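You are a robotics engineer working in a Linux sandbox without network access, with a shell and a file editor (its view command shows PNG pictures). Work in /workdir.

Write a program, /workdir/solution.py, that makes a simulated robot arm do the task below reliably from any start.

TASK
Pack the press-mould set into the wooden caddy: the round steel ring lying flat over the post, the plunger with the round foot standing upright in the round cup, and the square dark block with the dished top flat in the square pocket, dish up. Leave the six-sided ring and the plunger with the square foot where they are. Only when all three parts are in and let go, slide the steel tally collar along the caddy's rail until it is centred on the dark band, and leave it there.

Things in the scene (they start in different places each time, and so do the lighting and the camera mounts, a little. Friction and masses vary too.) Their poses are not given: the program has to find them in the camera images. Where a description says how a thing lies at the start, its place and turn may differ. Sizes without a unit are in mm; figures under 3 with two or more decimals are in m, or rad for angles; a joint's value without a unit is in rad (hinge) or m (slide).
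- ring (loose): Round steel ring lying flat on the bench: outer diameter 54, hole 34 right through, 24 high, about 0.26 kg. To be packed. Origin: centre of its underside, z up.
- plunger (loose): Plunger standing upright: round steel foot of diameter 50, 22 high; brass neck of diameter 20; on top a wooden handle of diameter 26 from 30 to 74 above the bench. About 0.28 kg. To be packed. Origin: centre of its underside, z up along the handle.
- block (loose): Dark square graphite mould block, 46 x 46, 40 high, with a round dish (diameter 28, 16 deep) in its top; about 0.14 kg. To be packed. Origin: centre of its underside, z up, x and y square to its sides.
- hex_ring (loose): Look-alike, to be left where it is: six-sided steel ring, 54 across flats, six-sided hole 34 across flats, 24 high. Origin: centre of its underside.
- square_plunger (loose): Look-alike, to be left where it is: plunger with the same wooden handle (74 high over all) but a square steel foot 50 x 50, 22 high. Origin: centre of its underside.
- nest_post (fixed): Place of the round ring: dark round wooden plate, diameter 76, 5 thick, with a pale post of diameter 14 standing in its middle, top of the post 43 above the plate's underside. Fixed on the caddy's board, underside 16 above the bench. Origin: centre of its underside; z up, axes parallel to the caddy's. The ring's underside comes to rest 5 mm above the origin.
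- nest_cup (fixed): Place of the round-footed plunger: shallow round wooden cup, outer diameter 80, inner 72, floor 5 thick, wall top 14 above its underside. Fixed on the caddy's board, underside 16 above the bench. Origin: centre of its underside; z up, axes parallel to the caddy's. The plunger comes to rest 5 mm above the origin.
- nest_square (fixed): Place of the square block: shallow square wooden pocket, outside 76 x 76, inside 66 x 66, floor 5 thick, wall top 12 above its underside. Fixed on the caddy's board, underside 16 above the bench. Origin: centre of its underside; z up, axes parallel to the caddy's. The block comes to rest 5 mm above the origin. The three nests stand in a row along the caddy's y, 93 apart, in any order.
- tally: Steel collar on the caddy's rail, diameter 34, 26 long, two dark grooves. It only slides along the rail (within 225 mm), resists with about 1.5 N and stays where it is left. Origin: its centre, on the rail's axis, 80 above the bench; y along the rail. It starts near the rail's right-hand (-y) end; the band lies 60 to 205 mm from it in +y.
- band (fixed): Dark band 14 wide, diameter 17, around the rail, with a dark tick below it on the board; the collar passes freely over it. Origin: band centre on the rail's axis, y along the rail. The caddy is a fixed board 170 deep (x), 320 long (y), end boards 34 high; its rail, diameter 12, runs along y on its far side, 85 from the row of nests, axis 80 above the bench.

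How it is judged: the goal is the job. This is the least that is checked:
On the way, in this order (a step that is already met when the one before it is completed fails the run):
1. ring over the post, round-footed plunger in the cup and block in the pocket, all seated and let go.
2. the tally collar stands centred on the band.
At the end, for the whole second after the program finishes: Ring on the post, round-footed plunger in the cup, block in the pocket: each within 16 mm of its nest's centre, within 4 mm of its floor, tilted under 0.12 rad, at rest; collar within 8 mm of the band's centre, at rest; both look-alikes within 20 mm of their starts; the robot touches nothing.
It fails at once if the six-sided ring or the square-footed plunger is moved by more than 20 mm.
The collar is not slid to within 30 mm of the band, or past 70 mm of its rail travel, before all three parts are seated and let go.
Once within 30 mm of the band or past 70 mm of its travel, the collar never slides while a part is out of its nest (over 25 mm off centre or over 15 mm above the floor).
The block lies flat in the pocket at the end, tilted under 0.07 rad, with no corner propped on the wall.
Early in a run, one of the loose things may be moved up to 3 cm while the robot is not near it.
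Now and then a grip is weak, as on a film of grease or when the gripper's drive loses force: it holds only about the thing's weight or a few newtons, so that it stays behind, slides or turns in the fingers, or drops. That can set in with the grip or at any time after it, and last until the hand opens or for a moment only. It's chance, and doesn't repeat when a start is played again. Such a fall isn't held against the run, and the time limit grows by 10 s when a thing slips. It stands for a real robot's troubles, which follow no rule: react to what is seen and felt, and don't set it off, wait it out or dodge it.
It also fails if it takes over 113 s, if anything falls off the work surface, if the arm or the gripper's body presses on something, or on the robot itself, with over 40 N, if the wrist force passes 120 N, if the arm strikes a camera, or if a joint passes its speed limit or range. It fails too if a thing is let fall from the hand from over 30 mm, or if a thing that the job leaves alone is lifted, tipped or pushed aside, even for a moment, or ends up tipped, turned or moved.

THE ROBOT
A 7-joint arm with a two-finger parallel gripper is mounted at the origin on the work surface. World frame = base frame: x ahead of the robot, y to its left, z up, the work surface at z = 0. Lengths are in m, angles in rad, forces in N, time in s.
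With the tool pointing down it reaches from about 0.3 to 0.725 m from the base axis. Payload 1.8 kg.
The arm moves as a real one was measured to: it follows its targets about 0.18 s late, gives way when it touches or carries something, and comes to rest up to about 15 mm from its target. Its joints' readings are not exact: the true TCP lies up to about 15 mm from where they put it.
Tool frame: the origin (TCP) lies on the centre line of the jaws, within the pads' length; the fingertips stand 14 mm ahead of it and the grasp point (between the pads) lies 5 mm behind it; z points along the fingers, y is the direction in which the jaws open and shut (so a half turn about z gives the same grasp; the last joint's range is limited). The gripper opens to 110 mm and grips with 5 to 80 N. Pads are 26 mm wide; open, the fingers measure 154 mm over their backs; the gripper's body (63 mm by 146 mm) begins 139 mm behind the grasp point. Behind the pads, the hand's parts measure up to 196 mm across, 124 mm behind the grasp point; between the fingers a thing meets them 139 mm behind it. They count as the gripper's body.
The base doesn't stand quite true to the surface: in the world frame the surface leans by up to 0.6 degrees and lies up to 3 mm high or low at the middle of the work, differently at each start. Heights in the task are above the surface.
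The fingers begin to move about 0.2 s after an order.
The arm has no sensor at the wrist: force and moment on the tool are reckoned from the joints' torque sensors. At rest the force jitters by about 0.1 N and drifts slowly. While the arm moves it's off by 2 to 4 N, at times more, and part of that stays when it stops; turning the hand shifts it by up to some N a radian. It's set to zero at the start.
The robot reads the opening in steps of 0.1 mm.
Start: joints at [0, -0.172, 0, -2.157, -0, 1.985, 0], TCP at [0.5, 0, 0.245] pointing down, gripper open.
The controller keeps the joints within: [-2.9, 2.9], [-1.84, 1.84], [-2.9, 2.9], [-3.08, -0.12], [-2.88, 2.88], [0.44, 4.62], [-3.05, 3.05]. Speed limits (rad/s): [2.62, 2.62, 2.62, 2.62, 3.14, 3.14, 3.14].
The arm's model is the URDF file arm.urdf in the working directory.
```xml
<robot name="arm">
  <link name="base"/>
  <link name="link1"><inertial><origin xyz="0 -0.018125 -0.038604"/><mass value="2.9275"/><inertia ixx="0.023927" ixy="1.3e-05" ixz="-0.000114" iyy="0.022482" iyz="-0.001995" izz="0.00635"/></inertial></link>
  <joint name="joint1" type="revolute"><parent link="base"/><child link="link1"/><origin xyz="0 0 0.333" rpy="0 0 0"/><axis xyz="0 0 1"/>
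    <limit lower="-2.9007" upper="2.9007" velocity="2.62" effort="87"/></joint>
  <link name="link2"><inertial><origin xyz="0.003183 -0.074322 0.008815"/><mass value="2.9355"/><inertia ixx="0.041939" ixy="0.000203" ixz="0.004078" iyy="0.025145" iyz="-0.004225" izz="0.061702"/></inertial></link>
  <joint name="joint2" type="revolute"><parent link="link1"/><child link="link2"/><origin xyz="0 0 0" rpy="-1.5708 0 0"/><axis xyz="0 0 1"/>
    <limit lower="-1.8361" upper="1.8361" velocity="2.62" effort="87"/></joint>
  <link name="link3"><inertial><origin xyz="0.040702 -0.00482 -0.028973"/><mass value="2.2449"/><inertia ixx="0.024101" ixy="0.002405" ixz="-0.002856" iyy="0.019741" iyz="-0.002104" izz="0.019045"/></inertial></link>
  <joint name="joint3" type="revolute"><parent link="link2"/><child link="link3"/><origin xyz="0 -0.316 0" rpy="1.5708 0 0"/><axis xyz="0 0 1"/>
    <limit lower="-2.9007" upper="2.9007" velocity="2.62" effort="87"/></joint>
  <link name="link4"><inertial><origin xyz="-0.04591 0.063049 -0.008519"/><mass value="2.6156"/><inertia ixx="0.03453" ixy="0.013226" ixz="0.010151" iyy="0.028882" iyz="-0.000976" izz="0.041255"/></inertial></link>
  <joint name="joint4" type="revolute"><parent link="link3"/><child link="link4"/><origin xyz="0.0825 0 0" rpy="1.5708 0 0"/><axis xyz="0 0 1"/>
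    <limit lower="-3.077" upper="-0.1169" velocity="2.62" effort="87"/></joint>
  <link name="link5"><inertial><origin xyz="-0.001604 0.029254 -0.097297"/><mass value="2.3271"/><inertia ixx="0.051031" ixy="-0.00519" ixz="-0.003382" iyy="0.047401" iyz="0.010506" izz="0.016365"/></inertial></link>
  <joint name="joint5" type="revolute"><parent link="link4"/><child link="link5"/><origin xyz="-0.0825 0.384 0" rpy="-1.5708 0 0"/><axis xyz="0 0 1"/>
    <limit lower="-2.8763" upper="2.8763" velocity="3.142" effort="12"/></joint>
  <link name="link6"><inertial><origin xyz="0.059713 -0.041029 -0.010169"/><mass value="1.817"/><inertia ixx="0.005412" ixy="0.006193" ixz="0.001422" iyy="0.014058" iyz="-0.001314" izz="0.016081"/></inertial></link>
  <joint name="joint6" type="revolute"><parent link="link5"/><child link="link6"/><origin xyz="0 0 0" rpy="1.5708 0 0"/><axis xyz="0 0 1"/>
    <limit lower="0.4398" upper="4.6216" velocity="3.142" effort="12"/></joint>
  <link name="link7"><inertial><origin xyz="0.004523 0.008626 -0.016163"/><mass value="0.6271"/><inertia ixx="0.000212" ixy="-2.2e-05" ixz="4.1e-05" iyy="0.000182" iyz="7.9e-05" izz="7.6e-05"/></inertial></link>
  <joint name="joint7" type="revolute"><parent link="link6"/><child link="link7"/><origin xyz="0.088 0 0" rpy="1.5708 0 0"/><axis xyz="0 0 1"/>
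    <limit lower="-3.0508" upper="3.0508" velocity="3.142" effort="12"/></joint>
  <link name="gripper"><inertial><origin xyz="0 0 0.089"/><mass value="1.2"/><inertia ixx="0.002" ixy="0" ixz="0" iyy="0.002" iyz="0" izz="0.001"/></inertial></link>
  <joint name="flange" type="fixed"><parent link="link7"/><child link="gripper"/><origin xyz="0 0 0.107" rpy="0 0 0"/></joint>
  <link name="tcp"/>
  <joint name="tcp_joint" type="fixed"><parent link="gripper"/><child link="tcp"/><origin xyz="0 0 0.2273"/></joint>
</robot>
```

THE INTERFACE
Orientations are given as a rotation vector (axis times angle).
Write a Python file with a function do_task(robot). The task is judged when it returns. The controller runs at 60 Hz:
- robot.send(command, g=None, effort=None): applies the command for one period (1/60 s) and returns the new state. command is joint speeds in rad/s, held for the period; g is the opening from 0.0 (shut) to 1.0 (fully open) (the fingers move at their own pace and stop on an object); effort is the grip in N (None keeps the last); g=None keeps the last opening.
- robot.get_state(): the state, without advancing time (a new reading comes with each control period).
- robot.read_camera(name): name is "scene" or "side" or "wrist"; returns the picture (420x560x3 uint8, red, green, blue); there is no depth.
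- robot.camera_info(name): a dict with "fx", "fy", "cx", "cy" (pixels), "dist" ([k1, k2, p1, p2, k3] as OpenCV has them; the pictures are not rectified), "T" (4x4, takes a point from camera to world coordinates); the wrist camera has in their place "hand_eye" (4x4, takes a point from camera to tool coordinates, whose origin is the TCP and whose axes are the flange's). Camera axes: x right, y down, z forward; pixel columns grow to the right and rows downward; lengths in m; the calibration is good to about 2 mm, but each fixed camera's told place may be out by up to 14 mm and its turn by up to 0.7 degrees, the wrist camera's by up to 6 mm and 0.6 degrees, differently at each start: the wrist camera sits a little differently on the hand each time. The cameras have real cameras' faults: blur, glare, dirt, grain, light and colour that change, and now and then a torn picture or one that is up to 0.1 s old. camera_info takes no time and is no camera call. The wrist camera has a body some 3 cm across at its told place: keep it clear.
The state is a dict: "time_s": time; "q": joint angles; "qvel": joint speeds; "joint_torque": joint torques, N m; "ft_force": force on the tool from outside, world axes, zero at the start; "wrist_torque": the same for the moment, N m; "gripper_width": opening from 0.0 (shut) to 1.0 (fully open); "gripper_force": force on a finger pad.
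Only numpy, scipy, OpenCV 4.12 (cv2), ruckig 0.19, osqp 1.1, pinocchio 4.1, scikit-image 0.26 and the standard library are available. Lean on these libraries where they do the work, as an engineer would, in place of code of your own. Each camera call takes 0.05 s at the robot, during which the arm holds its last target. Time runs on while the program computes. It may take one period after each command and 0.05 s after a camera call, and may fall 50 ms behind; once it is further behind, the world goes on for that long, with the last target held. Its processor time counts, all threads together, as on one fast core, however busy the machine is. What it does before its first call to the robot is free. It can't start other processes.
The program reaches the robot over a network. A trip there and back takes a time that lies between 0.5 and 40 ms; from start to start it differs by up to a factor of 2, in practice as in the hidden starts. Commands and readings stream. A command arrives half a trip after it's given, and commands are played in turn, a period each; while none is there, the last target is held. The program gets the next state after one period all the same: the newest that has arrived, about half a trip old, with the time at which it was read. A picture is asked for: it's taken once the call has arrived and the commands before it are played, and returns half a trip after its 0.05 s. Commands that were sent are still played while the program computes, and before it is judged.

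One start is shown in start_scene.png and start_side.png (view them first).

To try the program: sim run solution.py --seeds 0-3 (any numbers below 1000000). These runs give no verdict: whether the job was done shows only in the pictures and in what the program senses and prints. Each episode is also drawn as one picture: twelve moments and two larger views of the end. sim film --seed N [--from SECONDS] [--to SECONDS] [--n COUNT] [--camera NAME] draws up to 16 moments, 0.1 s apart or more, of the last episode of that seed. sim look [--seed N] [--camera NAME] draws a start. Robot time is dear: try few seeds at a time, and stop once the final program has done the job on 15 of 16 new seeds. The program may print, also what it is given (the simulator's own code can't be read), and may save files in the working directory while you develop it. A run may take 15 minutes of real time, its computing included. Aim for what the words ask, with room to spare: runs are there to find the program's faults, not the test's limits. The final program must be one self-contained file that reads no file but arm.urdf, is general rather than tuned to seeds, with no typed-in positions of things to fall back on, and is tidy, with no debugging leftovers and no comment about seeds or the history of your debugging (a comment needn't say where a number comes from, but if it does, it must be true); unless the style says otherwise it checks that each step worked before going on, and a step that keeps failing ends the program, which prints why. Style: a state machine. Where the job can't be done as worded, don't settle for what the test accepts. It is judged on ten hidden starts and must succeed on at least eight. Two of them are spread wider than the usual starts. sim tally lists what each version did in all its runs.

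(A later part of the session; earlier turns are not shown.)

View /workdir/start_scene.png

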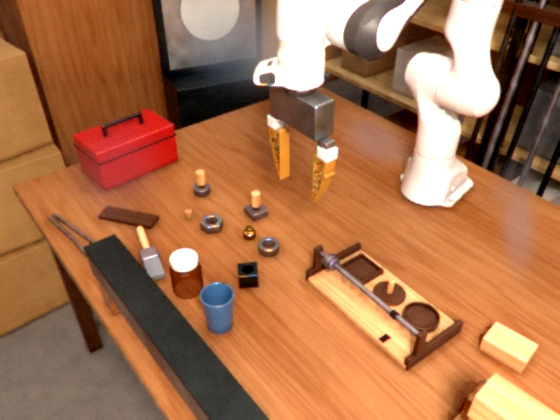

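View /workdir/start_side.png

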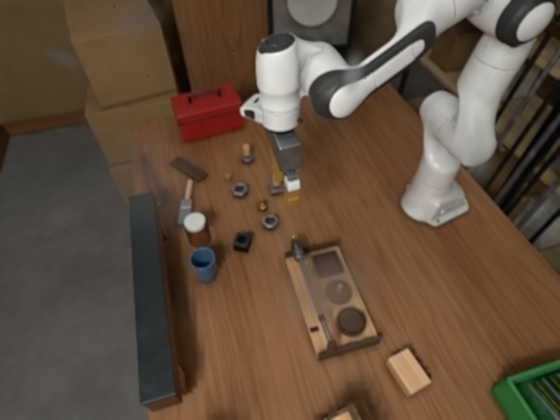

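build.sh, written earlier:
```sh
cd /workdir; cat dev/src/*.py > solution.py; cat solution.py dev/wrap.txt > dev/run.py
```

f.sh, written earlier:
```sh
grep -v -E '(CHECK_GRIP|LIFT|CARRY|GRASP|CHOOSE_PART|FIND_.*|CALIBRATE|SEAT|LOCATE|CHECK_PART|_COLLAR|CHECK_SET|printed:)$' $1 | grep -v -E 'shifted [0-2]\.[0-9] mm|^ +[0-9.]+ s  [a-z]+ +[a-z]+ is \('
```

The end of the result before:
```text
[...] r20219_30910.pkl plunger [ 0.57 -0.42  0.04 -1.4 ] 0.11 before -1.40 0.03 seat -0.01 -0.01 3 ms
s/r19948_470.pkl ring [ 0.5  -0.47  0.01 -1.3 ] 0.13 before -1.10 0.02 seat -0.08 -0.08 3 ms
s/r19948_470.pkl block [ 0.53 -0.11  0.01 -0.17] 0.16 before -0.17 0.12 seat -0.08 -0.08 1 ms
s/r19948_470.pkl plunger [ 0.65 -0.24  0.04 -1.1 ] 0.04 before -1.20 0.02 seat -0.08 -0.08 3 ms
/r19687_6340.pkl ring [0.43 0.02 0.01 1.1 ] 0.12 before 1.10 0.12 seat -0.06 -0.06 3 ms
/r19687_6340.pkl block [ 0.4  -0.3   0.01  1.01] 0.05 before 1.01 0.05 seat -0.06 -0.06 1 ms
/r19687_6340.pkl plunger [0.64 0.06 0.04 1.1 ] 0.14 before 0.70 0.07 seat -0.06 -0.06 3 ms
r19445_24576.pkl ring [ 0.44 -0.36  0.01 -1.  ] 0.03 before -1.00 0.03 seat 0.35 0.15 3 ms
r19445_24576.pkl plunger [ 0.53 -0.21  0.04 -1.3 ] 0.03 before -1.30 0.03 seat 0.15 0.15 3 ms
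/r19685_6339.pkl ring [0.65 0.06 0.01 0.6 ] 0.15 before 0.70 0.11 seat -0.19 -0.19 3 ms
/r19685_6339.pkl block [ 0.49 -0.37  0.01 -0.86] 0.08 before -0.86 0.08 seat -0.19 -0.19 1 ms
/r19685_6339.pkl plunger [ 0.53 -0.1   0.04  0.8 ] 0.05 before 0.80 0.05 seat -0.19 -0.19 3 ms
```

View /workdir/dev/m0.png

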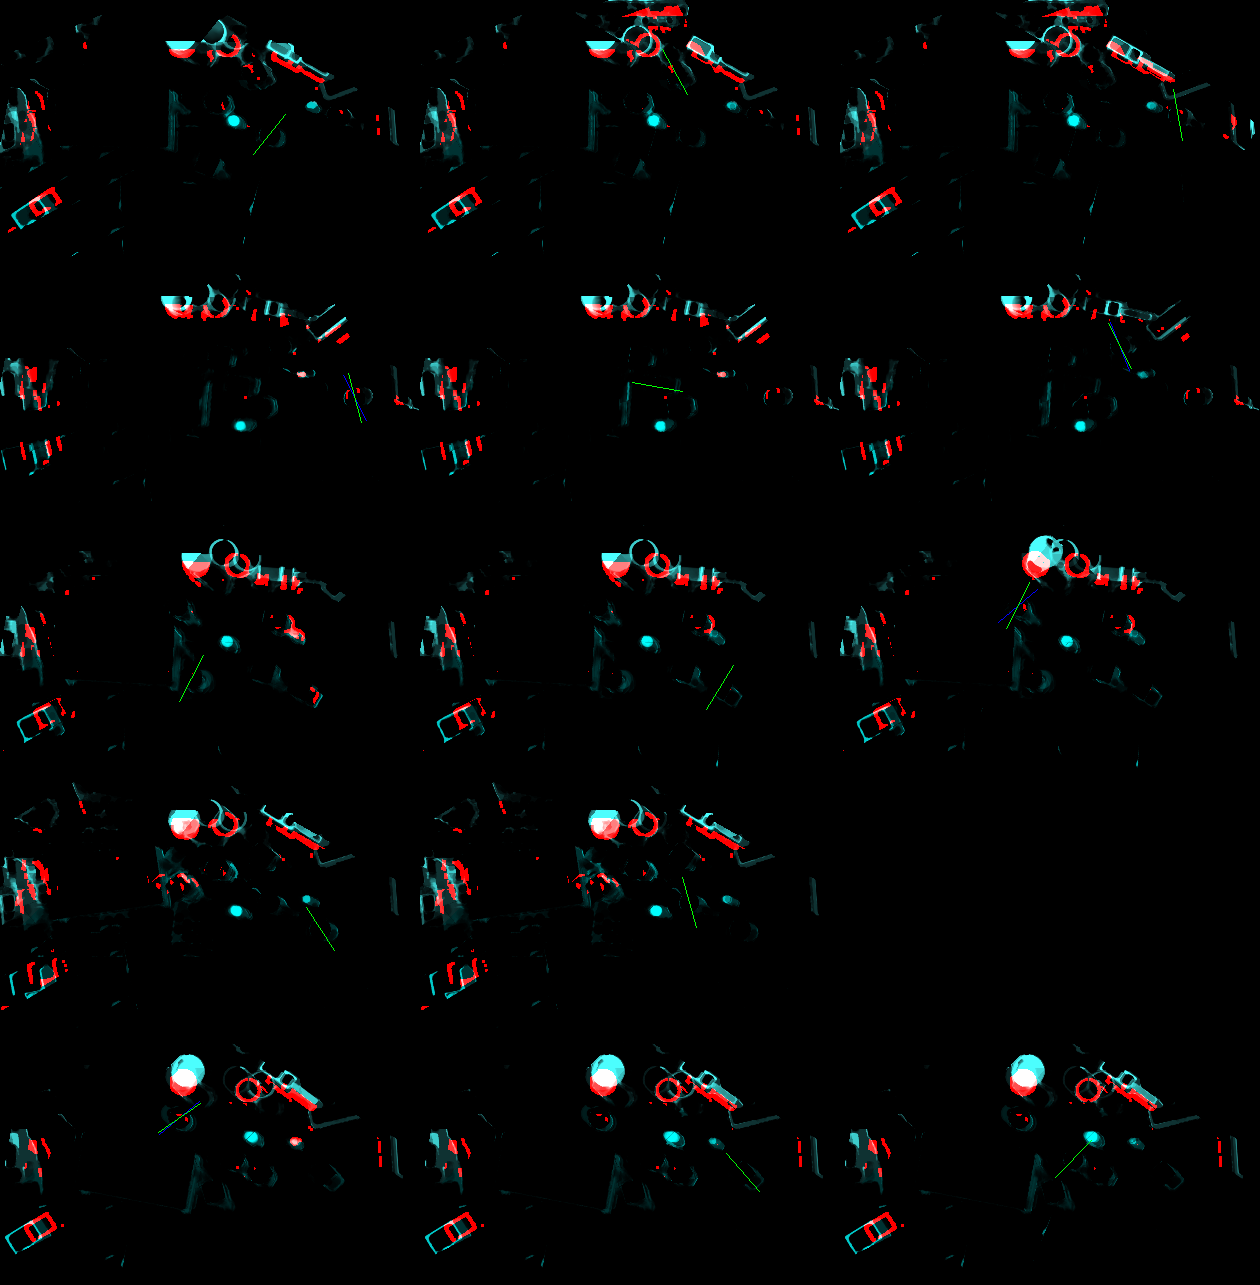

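```bash
cd /workdir && python3 - <<'E'
exec(open('dev/ed.py').read())
sub(W,"BEYOND_REACH = np.linalg.norm(BENCH.point(np.indices(BENCH.size).T), axis=2).T > OUTER_REACH\n",
"PAST_REACH = np.linalg.norm(BENCH.point(np.indices(BENCH.size).T), axis=2).T - OUTER_REACH      # for each cell\n",
'''        return np.maximum(self.least_odd_aloft > 0.4, 0.3 * self.clutter * BEYOND_REACH)
''','''        aloft = np.float32(self.least_odd_aloft > 0.4)
        sizeable = cv2.blur(aloft, (11, 11)) > 0.18
        return np.maximum(aloft * sizeable, 0.3 * self.clutter * (PAST_REACH > 0))
''',
"""        heights[clutter & BEYOND_REACH] = TALL_CLUTTER_HEIGHT
""","""        heights[clutter & (PAST_REACH > 0) | (self.tall_clutter > 0.5) & (PAST_REACH > -0.04)] = TALL_CLUTTER_HEIGHT
""")
sub('dev/tall2.py',"sy=w.plan_seat_yaw(n)\n","sy=w.plan_seat_yaw(n); print('   ',np.array(w.plan_route(n,g.pose[:2])).round(3).tolist())\n")
E
sh dev/build.sh; awk 'length>120' solution.py; python3 -m pyflakes solution.py
python3 dev/tall2.py dev/runs/r20219_30910.pkl dev/runs/r19948_470.pkl dev/runs/r19687_6340.pkl dev/runs/r19445_24576.pkl dev/runs/r19685_6339.pkl
sim run dev/run.py --seeds 107 > dev/f5.log 2>&1; sh dev/f.sh dev/f5.log; sim tally | tail -2
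```

```text
    [[0.33, -0.04, 0.04], [0.44, 0.355, 0.034], [0.54, 0.354, 0.077]]
r20219_30910.pkl ring [ 0.52 -0.21  0.01  0.9 ] 0.02 before 0.90 0.02 seat -0.01 -0.01 3 ms
    [[0.45, 0.05, 0.118], [0.437, 0.169, 0.052], [0.537, 0.168, 0.063]]
r20219_30910.pkl block [ 0.7  -0.17  0.01 -1.07] 0.64 before -1.07 0.28 seat -0.01 -0.01 2 ms
    [[0.33, -0.01, 0.063], [0.439, 0.262, 0.034], [0.539, 0.261, 0.063]]
r20219_30910.pkl plunger [ 0.57 -0.42  0.04 -1.4 ] 0.03 before -1.40 0.03 seat -0.01 -0.01 3 ms
    [[0.3, -0.07, 0.03], [0.382, 0.269, 0.034], [0.482, 0.261, 0.077]]
s/r19948_470.pkl ring [ 0.5  -0.47  0.01 -1.1 ] 0.02 before -1.10 0.02 seat -0.08 -0.08 3 ms
    [[0.36, -0.01, 0.063], [0.367, 0.083, 0.052], [0.467, 0.075, 0.063]]
s/r19948_470.pkl block [ 0.53 -0.11  0.01 -0.17] 0.12 before -0.17 0.12 seat -0.08 -0.08 1 ms
    [[0.36, -0.01, 0.063], [0.375, 0.176, 0.052], [0.474, 0.168, 0.063]]
s/r19948_470.pkl plunger [ 0.65 -0.24  0.04 -1.1 ] 0.04 before -1.20 0.02 seat -0.08 -0.08 3 ms
    [[0.33, 0.11, 0.052], [0.38, 0.345, 0.034], [0.48, 0.339, 0.077]]
/r19687_6340.pkl ring [0.43 0.02 0.01 1.1 ] 0.12 before 1.10 0.12 seat -0.06 -0.06 3 ms
    [[0.33, -0.04, 0.04], [0.375, 0.252, 0.034], [0.475, 0.246, 0.063]]
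/r19687_6340.pkl block [ 0.4  -0.3   0.01  1.01] 0.05 before 1.01 0.05 seat -0.06 -0.06 1 ms
    [[0.39, -0.04, 0.11], [0.369, 0.159, 0.052], [0.469, 0.153, 0.063]]
/r19687_6340.pkl plunger [0.64 0.06 0.04 0.7 ] 0.07 before 0.70 0.07 seat -0.06 -0.06 3 ms
    [[0.42, -0.07, 0.03], [0.444, 0.36, 0.034], [0.543, 0.375, 0.077]]
r19445_24576.pkl ring [ 0.44 -0.36  0.01 -1.  ] 0.03 before -1.00 0.03 seat 0.35 0.15 3 ms
    [[0.42, -0.16, 0.03], [0.457, 0.268, 0.034], [0.556, 0.283, 0.063]]
r19445_24576.pkl plunger [ 0.53 -0.21  0.04 -1.3 ] 0.03 before -1.30 0.03 seat 0.15 0.15 3 ms
    [[0.33, -0.22, 0.11], [0.348, 0.125, 0.052], [0.446, 0.106, 0.077]]
/r19685_6339.pkl ring [0.65 0.06 0.01 0.6 ] 0.13 before 0.70 0.11 seat -0.19 -0.19 3 ms
    [[0.3, 0.08, 0.042], [0.383, 0.307, 0.034], [0.481, 0.288, 0.063]]
/r19685_6339.pkl block [ 0.49 -0.37  0.01 -0.86] 0.08 before -0.86 0.08 seat -0.19 -0.19 1 ms
    [[0.33, -0.13, 0.042], [0.365, 0.216, 0.063], [0.464, 0.197, 0.063]]
/r19685_6339.pkl plunger [ 0.53 -0.1   0.04  0.8 ] 0.05 before 0.80 0.05 seat -0.19 -0.19 3 ms
seed 107: ran (81.92 s, 3.63 s of it while the program computed)
  peaks (forces smoothed over 0.04 s; joint_speed as a share of its limit): {'wrist_N': 6.53, 'joint_speed': 0.57}
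      12.5 s          the views agree to 0.56 pixels; the nests are for plunger, ring, block
      15.0 s          the band is 79.5 mm from the collar, match 0.55 and 0.58
      16.7 s  ring    to be gripped at [ 0.696 -0.044  0.007 -0.3  ], tilt 0.00, risk 0.25
      20.0 s  ring    the grip has gone weak
      20.0 s  ring    SET_DOWN
      23.5 s  ring    to be gripped at [ 0.696 -0.045  0.007 -0.3  ], tilt 0.00, risk 0.24
      36.7 s  ring    touched down -2.1 mm above where it should
      41.3 s  block   to be gripped at [ 0.378 -0.43   0.014 -1.117], tilt 0.00, risk 0.00
      53.2 s  block   touched down 2.3 mm above where it should
      57.0 s  plunger to be gripped at [ 0.417 -0.067  0.036 -0.9  ], tilt 0.00, risk 0.04
      67.5 s  plunger touched down 1.1 mm above where it should
      70.7 s          ring is (1.7, -0.1) mm off its nest's centre, tilt 0.00, match 0.95
      70.7 s          block is (0.5, 0.5) mm off its nest's centre, tilt 0.00, match 0.80
      70.7 s          plunger is (0.9, 1.9) mm off its nest's centre, tilt 0.00, match 0.83
      72.7 s          collar is -78.5 mm from the band, match 0.53
      80.3 s          collar is 0.0 mm from the band, match 0.58
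      80.3 s          done: the set is packed and the collar is on the band
    offsets [ -0.  -13.2  -4.4  -0.1  17.5 -19.5  25.8] [-0.13 -0.36] [ -0.   -0.   -8.2   7.3 -10.7  -0. ]
    dev/runs/r20484_6500.pkl
seed 107 drawn, picture: /workdir/pics/film_38_107.png
1 run
version 10, dev/run.py: 1 runs, on seeds 107; peak wrist force 6 N, highest fall 0 mm, largest shift of a thing to be left alone 0 mm
The program as it stands hasn't run.
```

```bash
cd /workdir && sim run solution.py --seeds 200-205 > dev/g1.log 2>&1; sh dev/f.sh dev/g1.log; sim tally | tail -1
```

```text
seed 200: ran (74.93 s, 3.12 s of it while the program computed)
  peaks (forces smoothed over 0.04 s; joint_speed as a share of its limit): {'wrist_N': 8.14, 'joint_speed': 0.57}
      12.6 s          the views agree to 0.55 pixels; the nests are for ring, plunger, block
      15.1 s          the band is 136.5 mm from the collar, match 0.55 and 0.49
      16.7 s  ring    to be gripped at [ 0.566 -0.083  0.007 -1.2  ], tilt 0.00, risk 0.04
      29.1 s  ring    touched down -0.3 mm above where it should
      33.1 s  block   to be gripped at [ 0.414 -0.439  0.014 -0.831], tilt 0.00, risk 0.01
      44.9 s  block   touched down 0.5 mm above where it should
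      48.8 s  plunger to be gripped at [ 0.435 -0.223  0.036 -0.5  ], tilt 0.00, risk 0.02
      60.0 s  plunger touched down -1.1 mm above where it should
      63.1 s          ring is (1.5, 0.7) mm off its nest's centre, tilt 0.00, match 0.87
      63.1 s          block is (0.7, -0.4) mm off its nest's centre, tilt 0.00, match 0.82
      63.1 s          plunger is (1.7, 0.4) mm off its nest's centre, tilt 0.00, match 0.86
      65.0 s          collar is -136.0 mm from the band, match 0.49
      73.4 s          collar is 0.5 mm from the band, match 0.44
      73.4 s          done: the set is packed and the collar is on the band
seed 201: ran (71.63 s, 3.17 s of it while the program computed)
  peaks (forces smoothed over 0.04 s; joint_speed as a share of its limit): {'wrist_N': 6.88, 'joint_speed': 0.57}
      12.4 s          the views agree to 0.60 pixels; the nests are for plunger, block, ring
      15.0 s          the band is 145.0 mm from the collar, match 0.55 and 0.52
      16.8 s  ring    to be gripped at [ 0.408 -0.15   0.007 -1.1  ], tilt 0.00, risk 0.03
      27.7 s  ring    touched down 1.2 mm above where it should
      31.6 s  block   to be gripped at [ 0.534 -0.237  0.014 -1.48 ], tilt 0.00, risk 0.01
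      42.6 s  block   touched down -0.4 mm above where it should
      46.2 s  plunger to be gripped at [ 0.541 -0.121  0.036 -1.1  ], tilt 0.00, risk 0.03
      57.0 s  plunger touched down -1.4 mm above where it should
      60.1 s          ring is (0.8, 0.6) mm off its nest's centre, tilt 0.00, match 0.95
      60.1 s          block is (1.8, 1.1) mm off its nest's centre, tilt 0.00, match 0.85
      60.1 s          plunger is (2.0, 2.1) mm off its nest's centre, tilt 0.00, match 0.80
      62.1 s          collar is -145.5 mm from the band, match 0.49
      70.1 s          collar is 2.0 mm from the band, match 0.54
      70.1 s          done: the set is packed and the collar is on the band
seed 202: ran (80.64 s, 3.6 s of it while the program computed)
  peaks (forces smoothed over 0.04 s; joint_speed as a share of its limit): {'wrist_N': 7.17, 'joint_speed': 0.57}
      12.8 s          the views agree to 0.58 pixels; the nests are for ring, plunger, block
      15.3 s          the band is 140.0 mm from the collar, match 0.44 and 0.52
      17.2 s  ring    to be gripped at [ 0.391 -0.203  0.007 -0.9  ], tilt 0.00, risk 0.02
      28.3 s  ring    touched down 2.7 mm above where it should
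      32.4 s  block   to be gripped at [ 0.473 -0.309  0.014 -0.314], tilt 0.00, risk 0.00
      44.3 s  block   touched down 0.8 mm above where it should
      48.2 s  plunger to be gripped at [ 0.512 -0.04   0.036  0.5  ], tilt 0.00, risk 0.05
      51.5 s  plunger the grip has gone weak
      51.5 s  plunger SET_DOWN
      54.8 s  plunger to be gripped at [ 0.513 -0.04   0.036  0.5  ], tilt 0.00, risk 0.05
      66.0 s  plunger touched down -1.5 mm above where it should
      69.0 s          ring is (0.6, 1.7) mm off its nest's centre, tilt 0.00, match 0.89
      69.0 s          block is (0.7, 0.0) mm off its nest's centre, tilt 0.00, match 0.88
      69.0 s          plunger is (1.3, 0.6) mm off its nest's centre, tilt 0.00, match 0.88
      71.0 s          collar is -139.0 mm from the band, match 0.43
      79.1 s          collar is 0.0 mm from the band, match 0.44
      79.1 s          done: the set is packed and the collar is on the band
seed 203: ran (75.97 s, 3.19 s of it while the program computed)
  peaks (forces smoothed over 0.04 s; joint_speed as a share of its limit): {'wrist_N': 7.18, 'joint_speed': 0.58}
      12.4 s          the views agree to 0.55 pixels; the nests are for ring, block, plunger
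      14.9 s          the band is 162.0 mm from the collar, match 0.45 and 0.55
      16.9 s  ring    to be gripped at [ 0.476  0.066  0.007 -1.2  ], tilt 0.00, risk 0.03
      27.9 s  ring    touched down -1.0 mm above where it should
      32.3 s  block   to be gripped at [ 0.557 -0.308  0.014  0.963], tilt 0.00, risk 0.01
      45.4 s  block   touched down -1.3 mm above where it should
      49.8 s  plunger to be gripped at [ 0.355 -0.337  0.036 -0.4  ], tilt 0.00, risk 0.07
      60.9 s  plunger touched down 6.2 mm above where it should
      64.3 s          ring is (0.6, 1.6) mm off its nest's centre, tilt 0.00, match 0.95
      64.3 s          block is (1.6, 2.2) mm off its nest's centre, tilt 0.00, match 0.89
      64.3 s          plunger is (0.3, -0.6) mm off its nest's centre, tilt 0.00, match 0.89
      66.2 s          collar is -160.5 mm from the band, match 0.55
      74.5 s          collar is -1.0 mm from the band, match 0.54
      74.5 s          done: the set is packed and the collar is on the band
seed 204: ran (74.34 s, 3.08 s of it while the program computed)
  peaks (forces smoothed over 0.04 s; joint_speed as a share of its limit): {'wrist_N': 5.71, 'joint_speed': 0.57}
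      12.4 s          the views agree to 0.51 pixels; the nests are for plunger, block, ring
      14.9 s          the band is 109.0 mm from the collar, match 0.57 and 0.61
      16.5 s  ring    to be gripped at [ 0.508 -0.31   0.007 -1.6  ], tilt 0.00, risk 0.01
      28.7 s  ring    touched down 1.1 mm above where it should
      32.6 s  block   to be gripped at [0.491 0.064 0.014 0.888], tilt 0.00, risk 0.40
      43.8 s  block   touched down 0.4 mm above where it should
      48.3 s  plunger to be gripped at [ 0.583 -0.38   0.036 -1.3  ], tilt 0.00, risk 0.02
      59.9 s  plunger touched down -0.5 mm above where it should
      63.2 s          ring is (0.4, 0.9) mm off its nest's centre, tilt 0.00, match 0.96
      63.2 s          block is (1.7, 1.2) mm off its nest's centre, tilt 0.00, match 0.87
      63.2 s          plunger is (1.6, 2.7) mm off its nest's centre, tilt 0.00, match 0.82
      65.2 s          collar is -109.5 mm from the band, match 0.58
      72.8 s          collar is 1.5 mm from the band, match 0.59
      72.8 s          done: the set is packed and the collar is on the band
seed 205: ran (79.58 s, 3.73 s of it while the program computed)
  peaks (forces smoothed over 0.04 s; joint_speed as a share of its limit): {'wrist_N': 8.23, 'joint_speed': 0.57}
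      12.7 s          the views agree to 0.60 pixels; the nests are for plunger, block, ring
      15.2 s          the band is 77.0 mm from the collar, match 0.47 and 0.56
      16.7 s  ring    to be gripped at [ 0.674 -0.256  0.008 -1.1  ], tilt 0.00, risk 0.26
      19.3 s  ring    the fingers met something 2.8 mm short
      29.7 s  ring    touched down -4.3 mm above where it should
      33.4 s  block   to be gripped at [ 0.447 -0.113  0.014 -1.056], tilt 0.00, risk 0.17
      36.7 s  block   the grip has gone weak
      36.7 s  block   SET_DOWN
      40.0 s  block   to be gripped at [ 0.447 -0.112  0.014 -1.074], tilt 0.00, risk 0.19
      51.3 s  block   touched down 2.4 mm above where it should
      55.0 s  plunger to be gripped at [ 0.504 -0.248  0.036 -1.7  ], tilt 0.00, risk 0.02
      66.1 s  plunger touched down -2.4 mm above where it should
      69.4 s          ring is (1.8, 1.6) mm off its nest's centre, tilt 0.00, match 0.94
      69.4 s          block is (0.6, 0.8) mm off its nest's centre, tilt 0.00, match 0.88
      69.4 s          plunger is (2.0, 1.9) mm off its nest's centre, tilt 0.00, match 0.84
      71.4 s          collar is -76.0 mm from the band, match 0.51
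      78.0 s          collar is 0.0 mm from the band, match 0.52
      78.0 s          done: the set is packed and the collar is on the band
seed 200 drawn, picture: /workdir/pics/film_44_200.png
seed 201 drawn, picture: /workdir/pics/film_44_201.png
seed 202 drawn, picture: /workdir/pics/film_44_202.png
seed 203 drawn, picture: /workdir/pics/film_44_203.png
seed 204 drawn, picture: /workdir/pics/film_44_204.png
seed 205 drawn, picture: /workdir/pics/film_44_205.png
6 run
version 11, solution.py as it stands: 6 runs, on seeds 200-205; peak wrist force 8 N, highest fall 0 mm, largest shift of a thing to be left alone 0 mm
```

```bash
cd /workdir && sim run solution.py --seeds 206-210 > dev/g2.log 2>&1; sh dev/f.sh dev/g2.log; sim tally | tail -1
```

```text
seed 206: ran (75.21 s, 3.15 s of it while the program computed)
  peaks (forces smoothed over 0.04 s; joint_speed as a share of its limit): {'wrist_N': 6.03, 'joint_speed': 0.57}
      12.5 s          the views agree to 0.56 pixels; the nests are for plunger, ring, block
      14.9 s          the band is 97.5 mm from the collar, match 0.51 and 0.55
      16.4 s  plunger to be gripped at [ 0.534 -0.481  0.036 -1.   ], tilt 0.00, risk 0.02
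      28.8 s  plunger touched down -0.9 mm above where it should
      32.8 s  ring    to be gripped at [ 0.525 -0.224  0.007 -0.5  ], tilt 0.00, risk 1.08
      45.8 s  ring    touched down -1.8 mm above where it should
      50.0 s  block   to be gripped at [ 0.492 -0.158  0.014 -0.194], tilt 0.00, risk 0.21
      61.2 s  block   touched down -0.4 mm above where it should
      64.3 s          ring is (0.9, 1.2) mm off its nest's centre, tilt 0.00, match 0.95
      64.3 s          block is (1.0, 1.1) mm off its nest's centre, tilt 0.00, match 0.82
      64.3 s          plunger is (1.8, 3.9) mm off its nest's centre, tilt 0.00, match 0.77
      66.2 s          collar is -97.0 mm from the band, match 0.52
      73.6 s          collar is 0.0 mm from the band, match 0.53
      73.6 s          done: the set is packed and the collar is on the band
seed 207: ran (77.08 s, 3.16 s of it while the program computed)
  peaks (forces smoothed over 0.04 s; joint_speed as a share of its limit): {'wrist_N': 7.04, 'joint_speed': 0.58}
      12.7 s          the views agree to 0.55 pixels; the nests are for plunger, block, ring
      15.1 s          the band is 144.0 mm from the collar, match 0.58 and 0.59
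      16.6 s  ring    to be gripped at [ 0.57  -0.115  0.007 -0.4  ], tilt 0.00, risk 0.20
      29.3 s  ring    touched down 0.4 mm above where it should
      33.9 s  block   to be gripped at [ 0.6   -0.235  0.014  1.233], tilt 0.00, risk 0.09
      45.8 s  block   touched down 0.8 mm above where it should
      50.0 s  plunger to be gripped at [ 0.452 -0.248  0.036  1.1  ], tilt 0.00, risk 0.06
      59.7 s  plunger in the hand: shifted 8.5 mm, tilt 0.09, match 0.66
      61.9 s  plunger touched down 6.0 mm above where it should
      65.5 s          ring is (1.4, 0.0) mm off its nest's centre, tilt 0.00, match 0.94
      65.5 s          block is (0.6, 0.9) mm off its nest's centre, tilt 0.00, match 0.78
      65.5 s          plunger is (2.8, 0.9) mm off its nest's centre, tilt 0.00, match 0.80
      67.6 s          collar is -143.5 mm from the band, match 0.49
      75.5 s          collar is 0.5 mm from the band, match 0.50
      75.5 s          done: the set is packed and the collar is on the band
seed 208: ran (74.61 s, 3.23 s of it while the program computed)
  peaks (forces smoothed over 0.04 s; joint_speed as a share of its limit): {'wrist_N': 7.54, 'joint_speed': 0.57}
      12.4 s          the views agree to 0.56 pixels; the nests are for block, ring, plunger
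      14.9 s          the band is 159.5 mm from the collar, match 0.48 and 0.50
      16.6 s  ring    to be gripped at [ 0.491 -0.147  0.007 -1.1  ], tilt 0.00, risk 0.02
      28.1 s  ring    touched down -1.4 mm above where it should
      32.1 s  block   to be gripped at [ 0.401 -0.233  0.014 -1.206], tilt 0.00, risk 0.00
      40.9 s  block   in the hand: shifted 7.6 mm, tilt 0.04, match 0.84
      43.3 s  block   touched down -1.0 mm above where it should
      47.1 s  plunger to be gripped at [ 0.593 -0.279  0.036 -1.5  ], tilt 0.00, risk 0.07
      59.5 s  plunger touched down -2.2 mm above where it should
      62.7 s          ring is (0.9, 1.1) mm off its nest's centre, tilt 0.00, match 0.94
      62.7 s          block is (2.4, 2.7) mm off its nest's centre, tilt 0.00, match 0.83
      62.7 s          plunger is (1.5, 1.1) mm off its nest's centre, tilt 0.00, match 0.87
      64.7 s          collar is -158.5 mm from the band, match 0.46
      73.1 s          collar is -0.5 mm from the band, match 0.45
      73.1 s          done: the set is packed and the collar is on the band
seed 209: ran (76.37 s, 3.12 s of it while the program computed)
  peaks (forces smoothed over 0.04 s; joint_speed as a share of its limit): {'wrist_N': 6.96, 'joint_speed': 0.57}
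      12.8 s          the views agree to 0.50 pixels; the nests are for plunger, ring, block
      15.1 s          the band is 154.0 mm from the collar, match 0.42 and 0.58
      16.8 s  ring    to be gripped at [ 0.618 -0.077  0.007  1.3  ], tilt 0.00, risk 0.34
      29.5 s  ring    touched down -0.1 mm above where it should
      33.2 s  block   to be gripped at [ 0.667  0.001  0.014 -0.442], tilt 0.00, risk 0.70
      45.2 s  block   touched down -2.4 mm above where it should
      49.9 s  plunger to be gripped at [ 0.463 -0.287  0.036  0.1  ], tilt 0.00, risk 0.09
      61.4 s  plunger touched down -0.9 mm above where it should
      64.6 s          ring is (1.6, 1.0) mm off its nest's centre, tilt 0.00, match 0.96
      64.6 s          block is (2.1, 0.6) mm off its nest's centre, tilt 0.00, match 0.84
      64.6 s          plunger is (1.9, 1.8) mm off its nest's centre, tilt 0.00, match 0.81
      66.5 s          collar is -154.5 mm from the band, match 0.46
      74.8 s          collar is 0.5 mm from the band, match 0.43
      74.8 s          done: the set is packed and the collar is on the band
seed 210: ran (72.26 s, 2.97 s of it while the program computed)
  peaks (forces smoothed over 0.04 s; joint_speed as a share of its limit): {'wrist_N': 7.0, 'joint_speed': 0.57}
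      12.5 s          the views agree to 0.51 pixels; the nests are for block, ring, plunger
      14.9 s          the band is 125.0 mm from the collar, match 0.49 and 0.53
      16.8 s  ring    to be gripped at [ 0.429 -0.045  0.007 -1.   ], tilt 0.00, risk 0.02
      27.6 s  ring    touched down -3.0 mm above where it should
      31.5 s  block   to be gripped at [ 0.642 -0.016  0.014  0.059], tilt 0.00, risk 0.13
      42.4 s  block   touched down -1.0 mm above where it should
      46.6 s  plunger to be gripped at [ 0.397 -0.274  0.036 -1.   ], tilt 0.00, risk 0.03
      58.2 s  plunger touched down -1.9 mm above where it should
      61.2 s          ring is (0.5, 1.8) mm off its nest's centre, tilt 0.00, match 0.95
      61.2 s          block is (0.1, 0.6) mm off its nest's centre, tilt 0.00, match 0.77
      61.2 s          plunger is (0.3, 1.5) mm off its nest's centre, tilt 0.00, match 0.87
      63.1 s          collar is -125.5 mm from the band, match 0.50
      70.7 s          collar is -1.0 mm from the band, match 0.50
      70.7 s          done: the set is packed and the collar is on the band
seed 206 drawn, picture: /workdir/pics/film_49_206.png
seed 207 drawn, picture: /workdir/pics/film_49_207.png
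seed 208 drawn, picture: /workdir/pics/film_49_208.png
seed 209 drawn, picture: /workdir/pics/film_49_209.png
seed 210 drawn, picture: /workdir/pics/film_49_210.png
5 run
version 11, solution.py as it stands: 11 runs, on seeds 200-210; peak wrist force 8 N, highest fall 0 mm, largest shift of a thing to be left alone 0 mm
```

```bash
cd /workdir && sim run solution.py --seeds 211-215 > dev/g3.log 2>&1; sh dev/f.sh dev/g3.log; sim tally | tail -1
python3 - <<'E'
import cv2,numpy as np,glob
ims=[]
for s in range(200,216):
    im=cv2.imread(glob.glob(f'pics/film_*_{s}.png')[-1]); im=cv2.resize(im[675:1050,:600],(420,262),interpolation=cv2.INTER_AREA); cv2.putText(im,str(s),(360,20),0,.6,(0,255,255),2); ims.append(im)
cv2.imwrite('dev/m0.png',np.vstack([np.hstack(ims[i:i+4]) for i in range(0,16,4)]))
E
```

View /workdir/dev/m0.png

```text
seed 211: ran (74.92 s, 3.2 s of it while the program computed)
  peaks (forces smoothed over 0.04 s; joint_speed as a share of its limit): {'wrist_N': 6.88, 'joint_speed': 0.57}
      12.4 s          the views agree to 0.52 pixels; the nests are for plunger, block, ring
      14.9 s          the band is 200.0 mm from the collar, match 0.48 and 0.56
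      16.7 s  ring    to be gripped at [ 0.486 -0.167  0.007  1.   ], tilt 0.00, risk 0.09
      28.5 s  ring    touched down 0.7 mm above where it should
      33.1 s  block   to be gripped at [ 0.472 -0.339  0.014 -0.666], tilt 0.00, risk 0.00
      44.5 s  block   touched down 0.9 mm above where it should
      48.5 s  plunger to be gripped at [ 0.623 -0.208  0.036 -0.7  ], tilt 0.00, risk 0.06
      59.6 s  plunger touched down 0.9 mm above where it should
      62.8 s          ring is (1.0, 0.5) mm off its nest's centre, tilt 0.00, match 0.95
      62.8 s          block is (1.1, -0.3) mm off its nest's centre, tilt 0.00, match 0.77
      62.8 s          plunger is (2.1, 0.3) mm off its nest's centre, tilt 0.00, match 0.81
      64.8 s          collar is -199.0 mm from the band, match 0.56
      73.3 s          collar is -0.5 mm from the band, match 0.57
      73.3 s          done: the set is packed and the collar is on the band
seed 212: ran (75.05 s, 3.13 s of it while the program computed)
  peaks (forces smoothed over 0.04 s; joint_speed as a share of its limit): {'wrist_N': 7.88, 'joint_speed': 0.57}
      12.3 s          the views agree to 0.53 pixels; the nests are for block, plunger, ring
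      14.8 s          the band is 104.5 mm from the collar, match 0.54 and 0.59
      16.6 s  ring    to be gripped at [ 0.423 -0.138  0.007 -1.2  ], tilt 0.00, risk 0.02
      28.1 s  ring    touched down -0.6 mm above where it should
      32.5 s  block   to be gripped at [ 0.569 -0.322  0.014 -1.847], tilt 0.00, risk 0.07
      38.2 s  block   in the hand: shifted 3.6 mm, tilt 0.01, match 0.80
      46.3 s  block   touched down 0.1 mm above where it should
      49.7 s  plunger to be gripped at [ 0.686 -0.1    0.036 -0.7  ], tilt 0.00, risk 0.19
      61.1 s  plunger touched down -1.6 mm above where it should
      64.2 s          ring is (1.4, -0.0) mm off its nest's centre, tilt 0.00, match 0.92
      64.2 s          block is (2.2, 3.1) mm off its nest's centre, tilt 0.00, match 0.83
      64.2 s          plunger is (2.0, 2.7) mm off its nest's centre, tilt 0.00, match 0.90
      66.1 s          collar is -103.5 mm from the band, match 0.53
      73.5 s          collar is -0.5 mm from the band, match 0.60
      73.5 s          done: the set is packed and the collar is on the band
seed 213: ran (82.11 s, 3.56 s of it while the program computed)
  peaks (forces smoothed over 0.04 s; joint_speed as a share of its limit): {'wrist_N': 6.31, 'joint_speed': 0.58}
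      12.4 s          the views agree to 0.60 pixels; the nests are for ring, block, plunger
      14.9 s          the band is 185.0 mm from the collar, match 0.47 and 0.53
      16.8 s  ring    to be gripped at [ 0.534 -0.023  0.007  1.3  ], tilt 0.00, risk 0.02
      20.7 s  ring    in the hand: shifted 3.0 mm, tilt 0.01, match 0.84
      27.9 s  ring    touched down 0.4 mm above where it should
      31.9 s  plunger to be gripped at [ 0.554 -0.239  0.036  1.2  ], tilt 0.00, risk 0.03
      35.9 s  plunger in the hand: shifted 10.2 mm, tilt 0.08, match 0.74
      35.9 s  plunger the part has slid or leans in the hand
      35.9 s  plunger SET_DOWN
      39.7 s  plunger to be gripped at [ 0.556 -0.239  0.036  1.3  ], tilt 0.00, risk 0.03
      43.9 s  plunger in the hand: shifted 3.6 mm, tilt 0.01, match 0.72
      51.4 s  plunger touched down -0.9 mm above where it should
      55.4 s  block   to be gripped at [ 0.636 -0.223  0.014  0.04 ], tilt 0.00, risk 0.15
      59.3 s  block   in the hand: shifted 3.2 mm, tilt 0.01, match 0.87
      67.0 s  block   touched down -2.4 mm above where it should
      70.2 s          ring is (1.0, 2.2) mm off its nest's centre, tilt 0.00, match 0.90
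      70.2 s          block is (1.3, 5.6) mm off its nest's centre, tilt 0.00, match 0.64
      70.2 s          plunger is (-1.9, 3.9) mm off its nest's centre, tilt 0.00, match 0.77
      72.1 s          collar is -185.5 mm from the band, match 0.54
      80.6 s          collar is 1.0 mm from the band, match 0.57
      80.6 s          done: the set is packed and the collar is on the band
seed 214: ran (91.54 s, 3.52 s of it while the program computed)
  peaks (forces smoothed over 0.04 s; joint_speed as a share of its limit): {'wrist_N': 8.3, 'joint_speed': 0.57}
      12.3 s          the views agree to 0.72 pixels; the nests are for plunger, block, ring
      14.9 s          the band is 183.0 mm from the collar, match 0.31 and 0.53
      16.4 s  ring    to be gripped at [ 0.392 -0.418  0.007 -0.5  ], tilt 0.00, risk 0.02
      28.7 s  ring    touched down -1.3 mm above where it should
      32.7 s  block   to be gripped at [ 0.631 -0.208  0.014 -1.341], tilt 0.00, risk 0.00
      44.7 s  block   touched down -0.4 mm above where it should
      48.7 s  plunger to be gripped at [ 0.524 -0.249  0.036 -0.2  ], tilt 0.00, risk 0.03
      54.7 s  plunger a slip is felt
      54.8 s  plunger the grip has gone weak
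      54.8 s  plunger SET_DOWN
      58.6 s  plunger to be gripped at [ 0.331 -0.07   0.036 -0.2  ], tilt 0.00, risk 0.00
      68.9 s  plunger touched down 3.3 mm above where it should
      71.9 s          ring is (0.9, -2.3) mm off its nest's centre, tilt 0.00, match 0.95
      71.9 s          block is (0.9, -3.5) mm off its nest's centre, tilt 0.00, match 0.85
      71.9 s          plunger is (-0.2, -4.8) mm off its nest's centre, tilt 0.00, match 0.75
      73.9 s          collar is -178.0 mm from the band, match 0.52
      82.4 s          collar is -5.0 mm from the band, match 0.55
      82.4 s          the collar is not centred on the band
      84.3 s          collar is -6.0 mm from the band, match 0.56
      90.0 s          collar is 0.5 mm from the band, match 0.56
      90.0 s          done: the set is packed and the collar is on the band
seed 215: ran (73.6 s, 3.27 s of it while the program computed)
  peaks (forces smoothed over 0.04 s; joint_speed as a share of its limit): {'wrist_N': 7.05, 'joint_speed': 0.57}
      12.4 s          the views agree to 0.54 pixels; the nests are for block, ring, plunger
      14.9 s          the band is 83.5 mm from the collar, match 0.50 and 0.56
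      16.8 s  ring    to be gripped at [ 0.479 -0.09   0.007 -1.9  ], tilt 0.00, risk 0.30
      28.6 s  ring    touched down 0.8 mm above where it should
      32.2 s  block   to be gripped at [ 0.663 -0.077  0.014 -1.221], tilt 0.00, risk 0.06
      43.8 s  block   touched down -0.6 mm above where it should
      48.0 s  plunger to be gripped at [ 0.501 -0.404  0.036 -1.4  ], tilt 0.00, risk 0.02
      60.0 s  plunger touched down -0.0 mm above where it should
      62.9 s          ring is (0.2, 0.9) mm off its nest's centre, tilt 0.00, match 0.94
      62.9 s          block is (0.7, 1.2) mm off its nest's centre, tilt 0.00, match 0.89
      62.9 s          plunger is (0.9, 0.5) mm off its nest's centre, tilt 0.00, match 0.85
      64.9 s          collar is -82.5 mm from the band, match 0.50
      72.1 s          collar is -1.0 mm from the band, match 0.53
      72.1 s          done: the set is packed and the collar is on the band
seed 211 drawn, picture: /workdir/pics/film_54_211.png
seed 212 drawn, picture: /workdir/pics/film_54_212.png
seed 213 drawn, picture: /workdir/pics/film_54_213.png
seed 214 drawn, picture: /workdir/pics/film_54_214.png
seed 215 drawn, picture: /workdir/pics/film_54_215.png
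5 run
version 11, solution.py as it stands: 16 runs, on seeds 200-215; peak wrist force 8 N, highest fall 0 mm, largest shift of a thing to be left alone 0 mm
```

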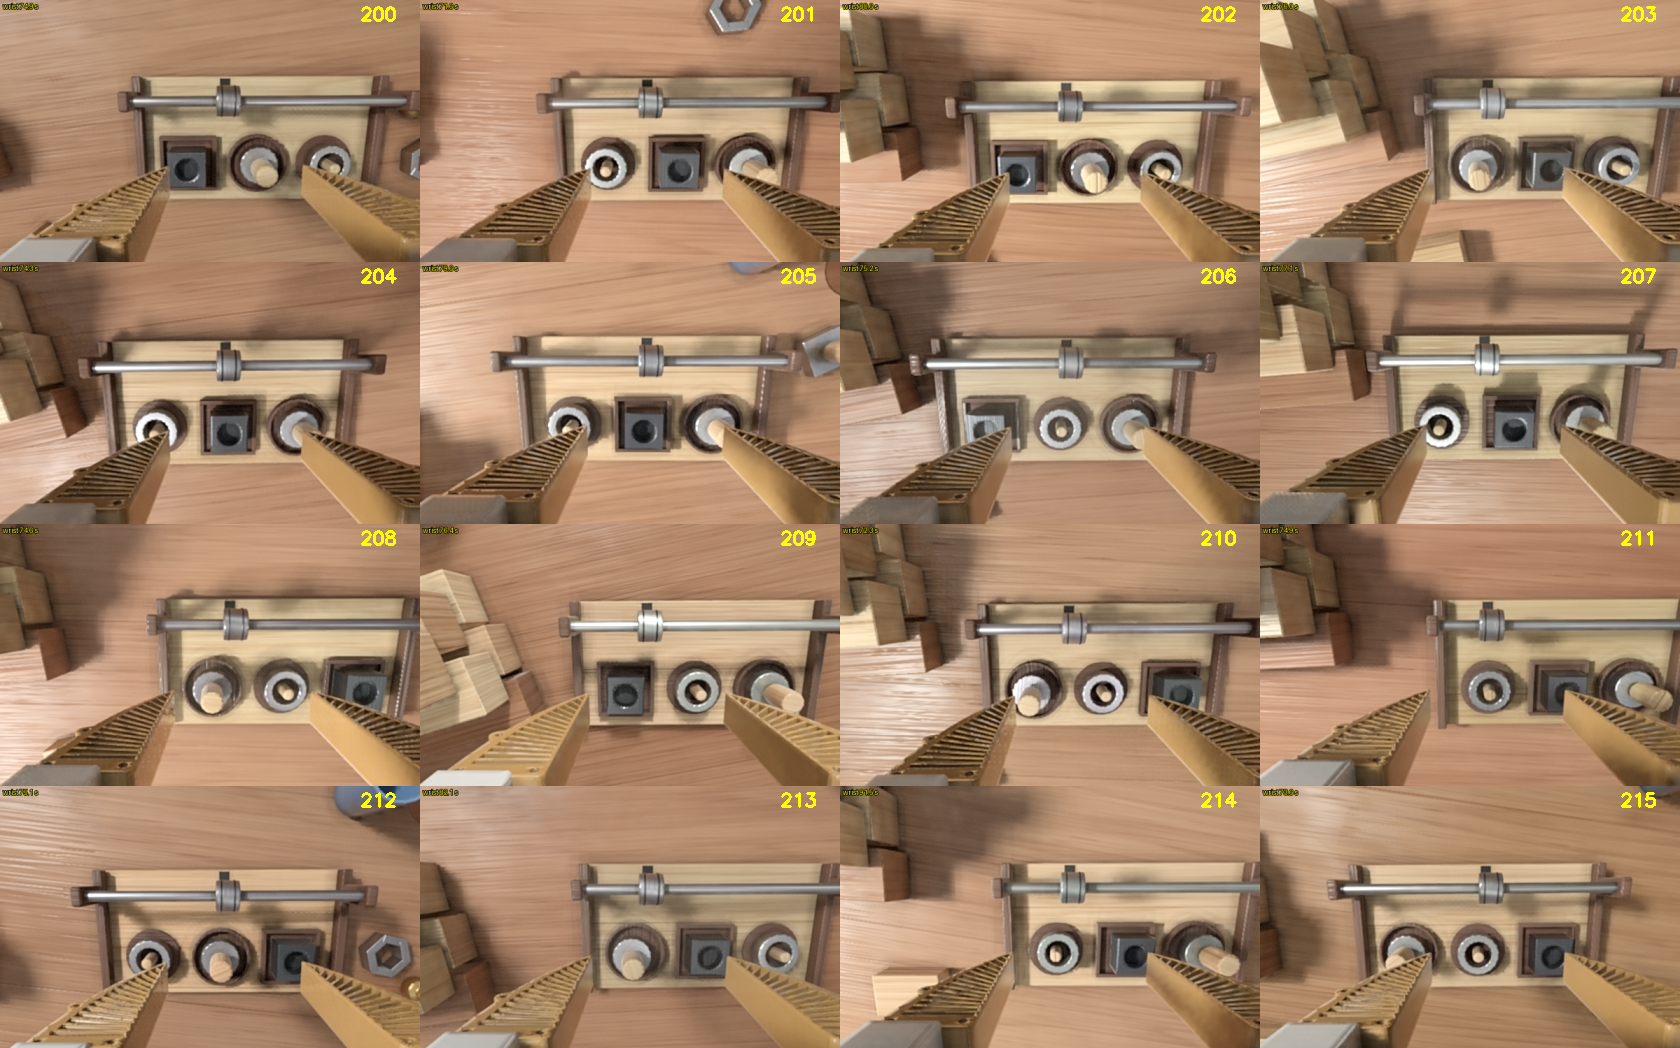

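```bash
cd /workdir && python3 -m pyflakes solution.py; grep -n -i -E 'seed|debug|pickle|open\(|imwrite|TODO|dev/' solution.py; wc -l solution.py; cat dev/g?.log | grep -E 'weak|slid or|dropped|met something|closer look|not centred|giving up|not seated|torn'; cat dev/g?.log | grep -o -E 'ran \([0-9.]+' | sort | sed -n '1p;$p'; sim tally
```

```text
1576 solution.py
      51.5 s  plunger the grip has gone weak
      19.3 s  ring    the fingers met something 2.8 mm short
      36.7 s  block   the grip has gone weak
      35.9 s  plunger the part has slid or leans in the hand
      54.8 s  plunger the grip has gone weak
      82.4 s          the collar is not centred on the band
ran (71.63
ran (91.54
version 1, dev/collect.py: 2 runs, on seeds 0-1; peak wrist force 4 N, highest fall 0 mm, largest shift of a thing to be left alone 0 mm
version 2, dev/collect2.py: 6 runs, on seeds 2-7; peak wrist force 3 N, highest fall 0 mm, largest shift of a thing to be left alone 0 mm
version 3, dev/run.py: 2 runs, on seeds 3-4; peak wrist force 7 N, highest fall 0 mm, largest shift of a thing to be left alone 0 mm
version 4, dev/run.py: 8 runs, on seeds 0-2,5-9; peak wrist force 10 N, highest fall 0 mm, largest shift of a thing to be left alone 0 mm
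version 5, dev/run.py: 2 runs, on seeds 10-11; peak wrist force 7 N, highest fall 28 mm, largest shift of a thing to be left alone 0 mm
version 6, dev/run.py: 3 runs, on seeds 12-14; peak wrist force 11 N, highest fall 47 mm, largest shift of a thing to be left alone 0 mm
version 7, dev/run.py: 2 runs, on seeds 15-16; peak wrist force 18 N, highest fall 43 mm, largest shift of a thing to be left alone 0 mm
version 8, solution.py: 10 runs, on seeds 100-109; peak wrist force 8 N, highest fall 0 mm, largest shift of a thing to be left alone 1 mm
version 9, dev/run.py: 2 runs, on seeds 102,106; peak wrist force 8 N, highest fall 0 mm, largest shift of a thing to be left alone 0 mm
version 10, dev/run.py: 1 runs, on seeds 107; peak wrist force 6 N, highest fall 0 mm, largest shift of a thing to be left alone 0 mm
version 11, solution.py as it stands: 16 runs, on seeds 200-215; peak wrist force 8 N, highest fall 0 mm, largest shift of a thing to be left alone 0 mm
```

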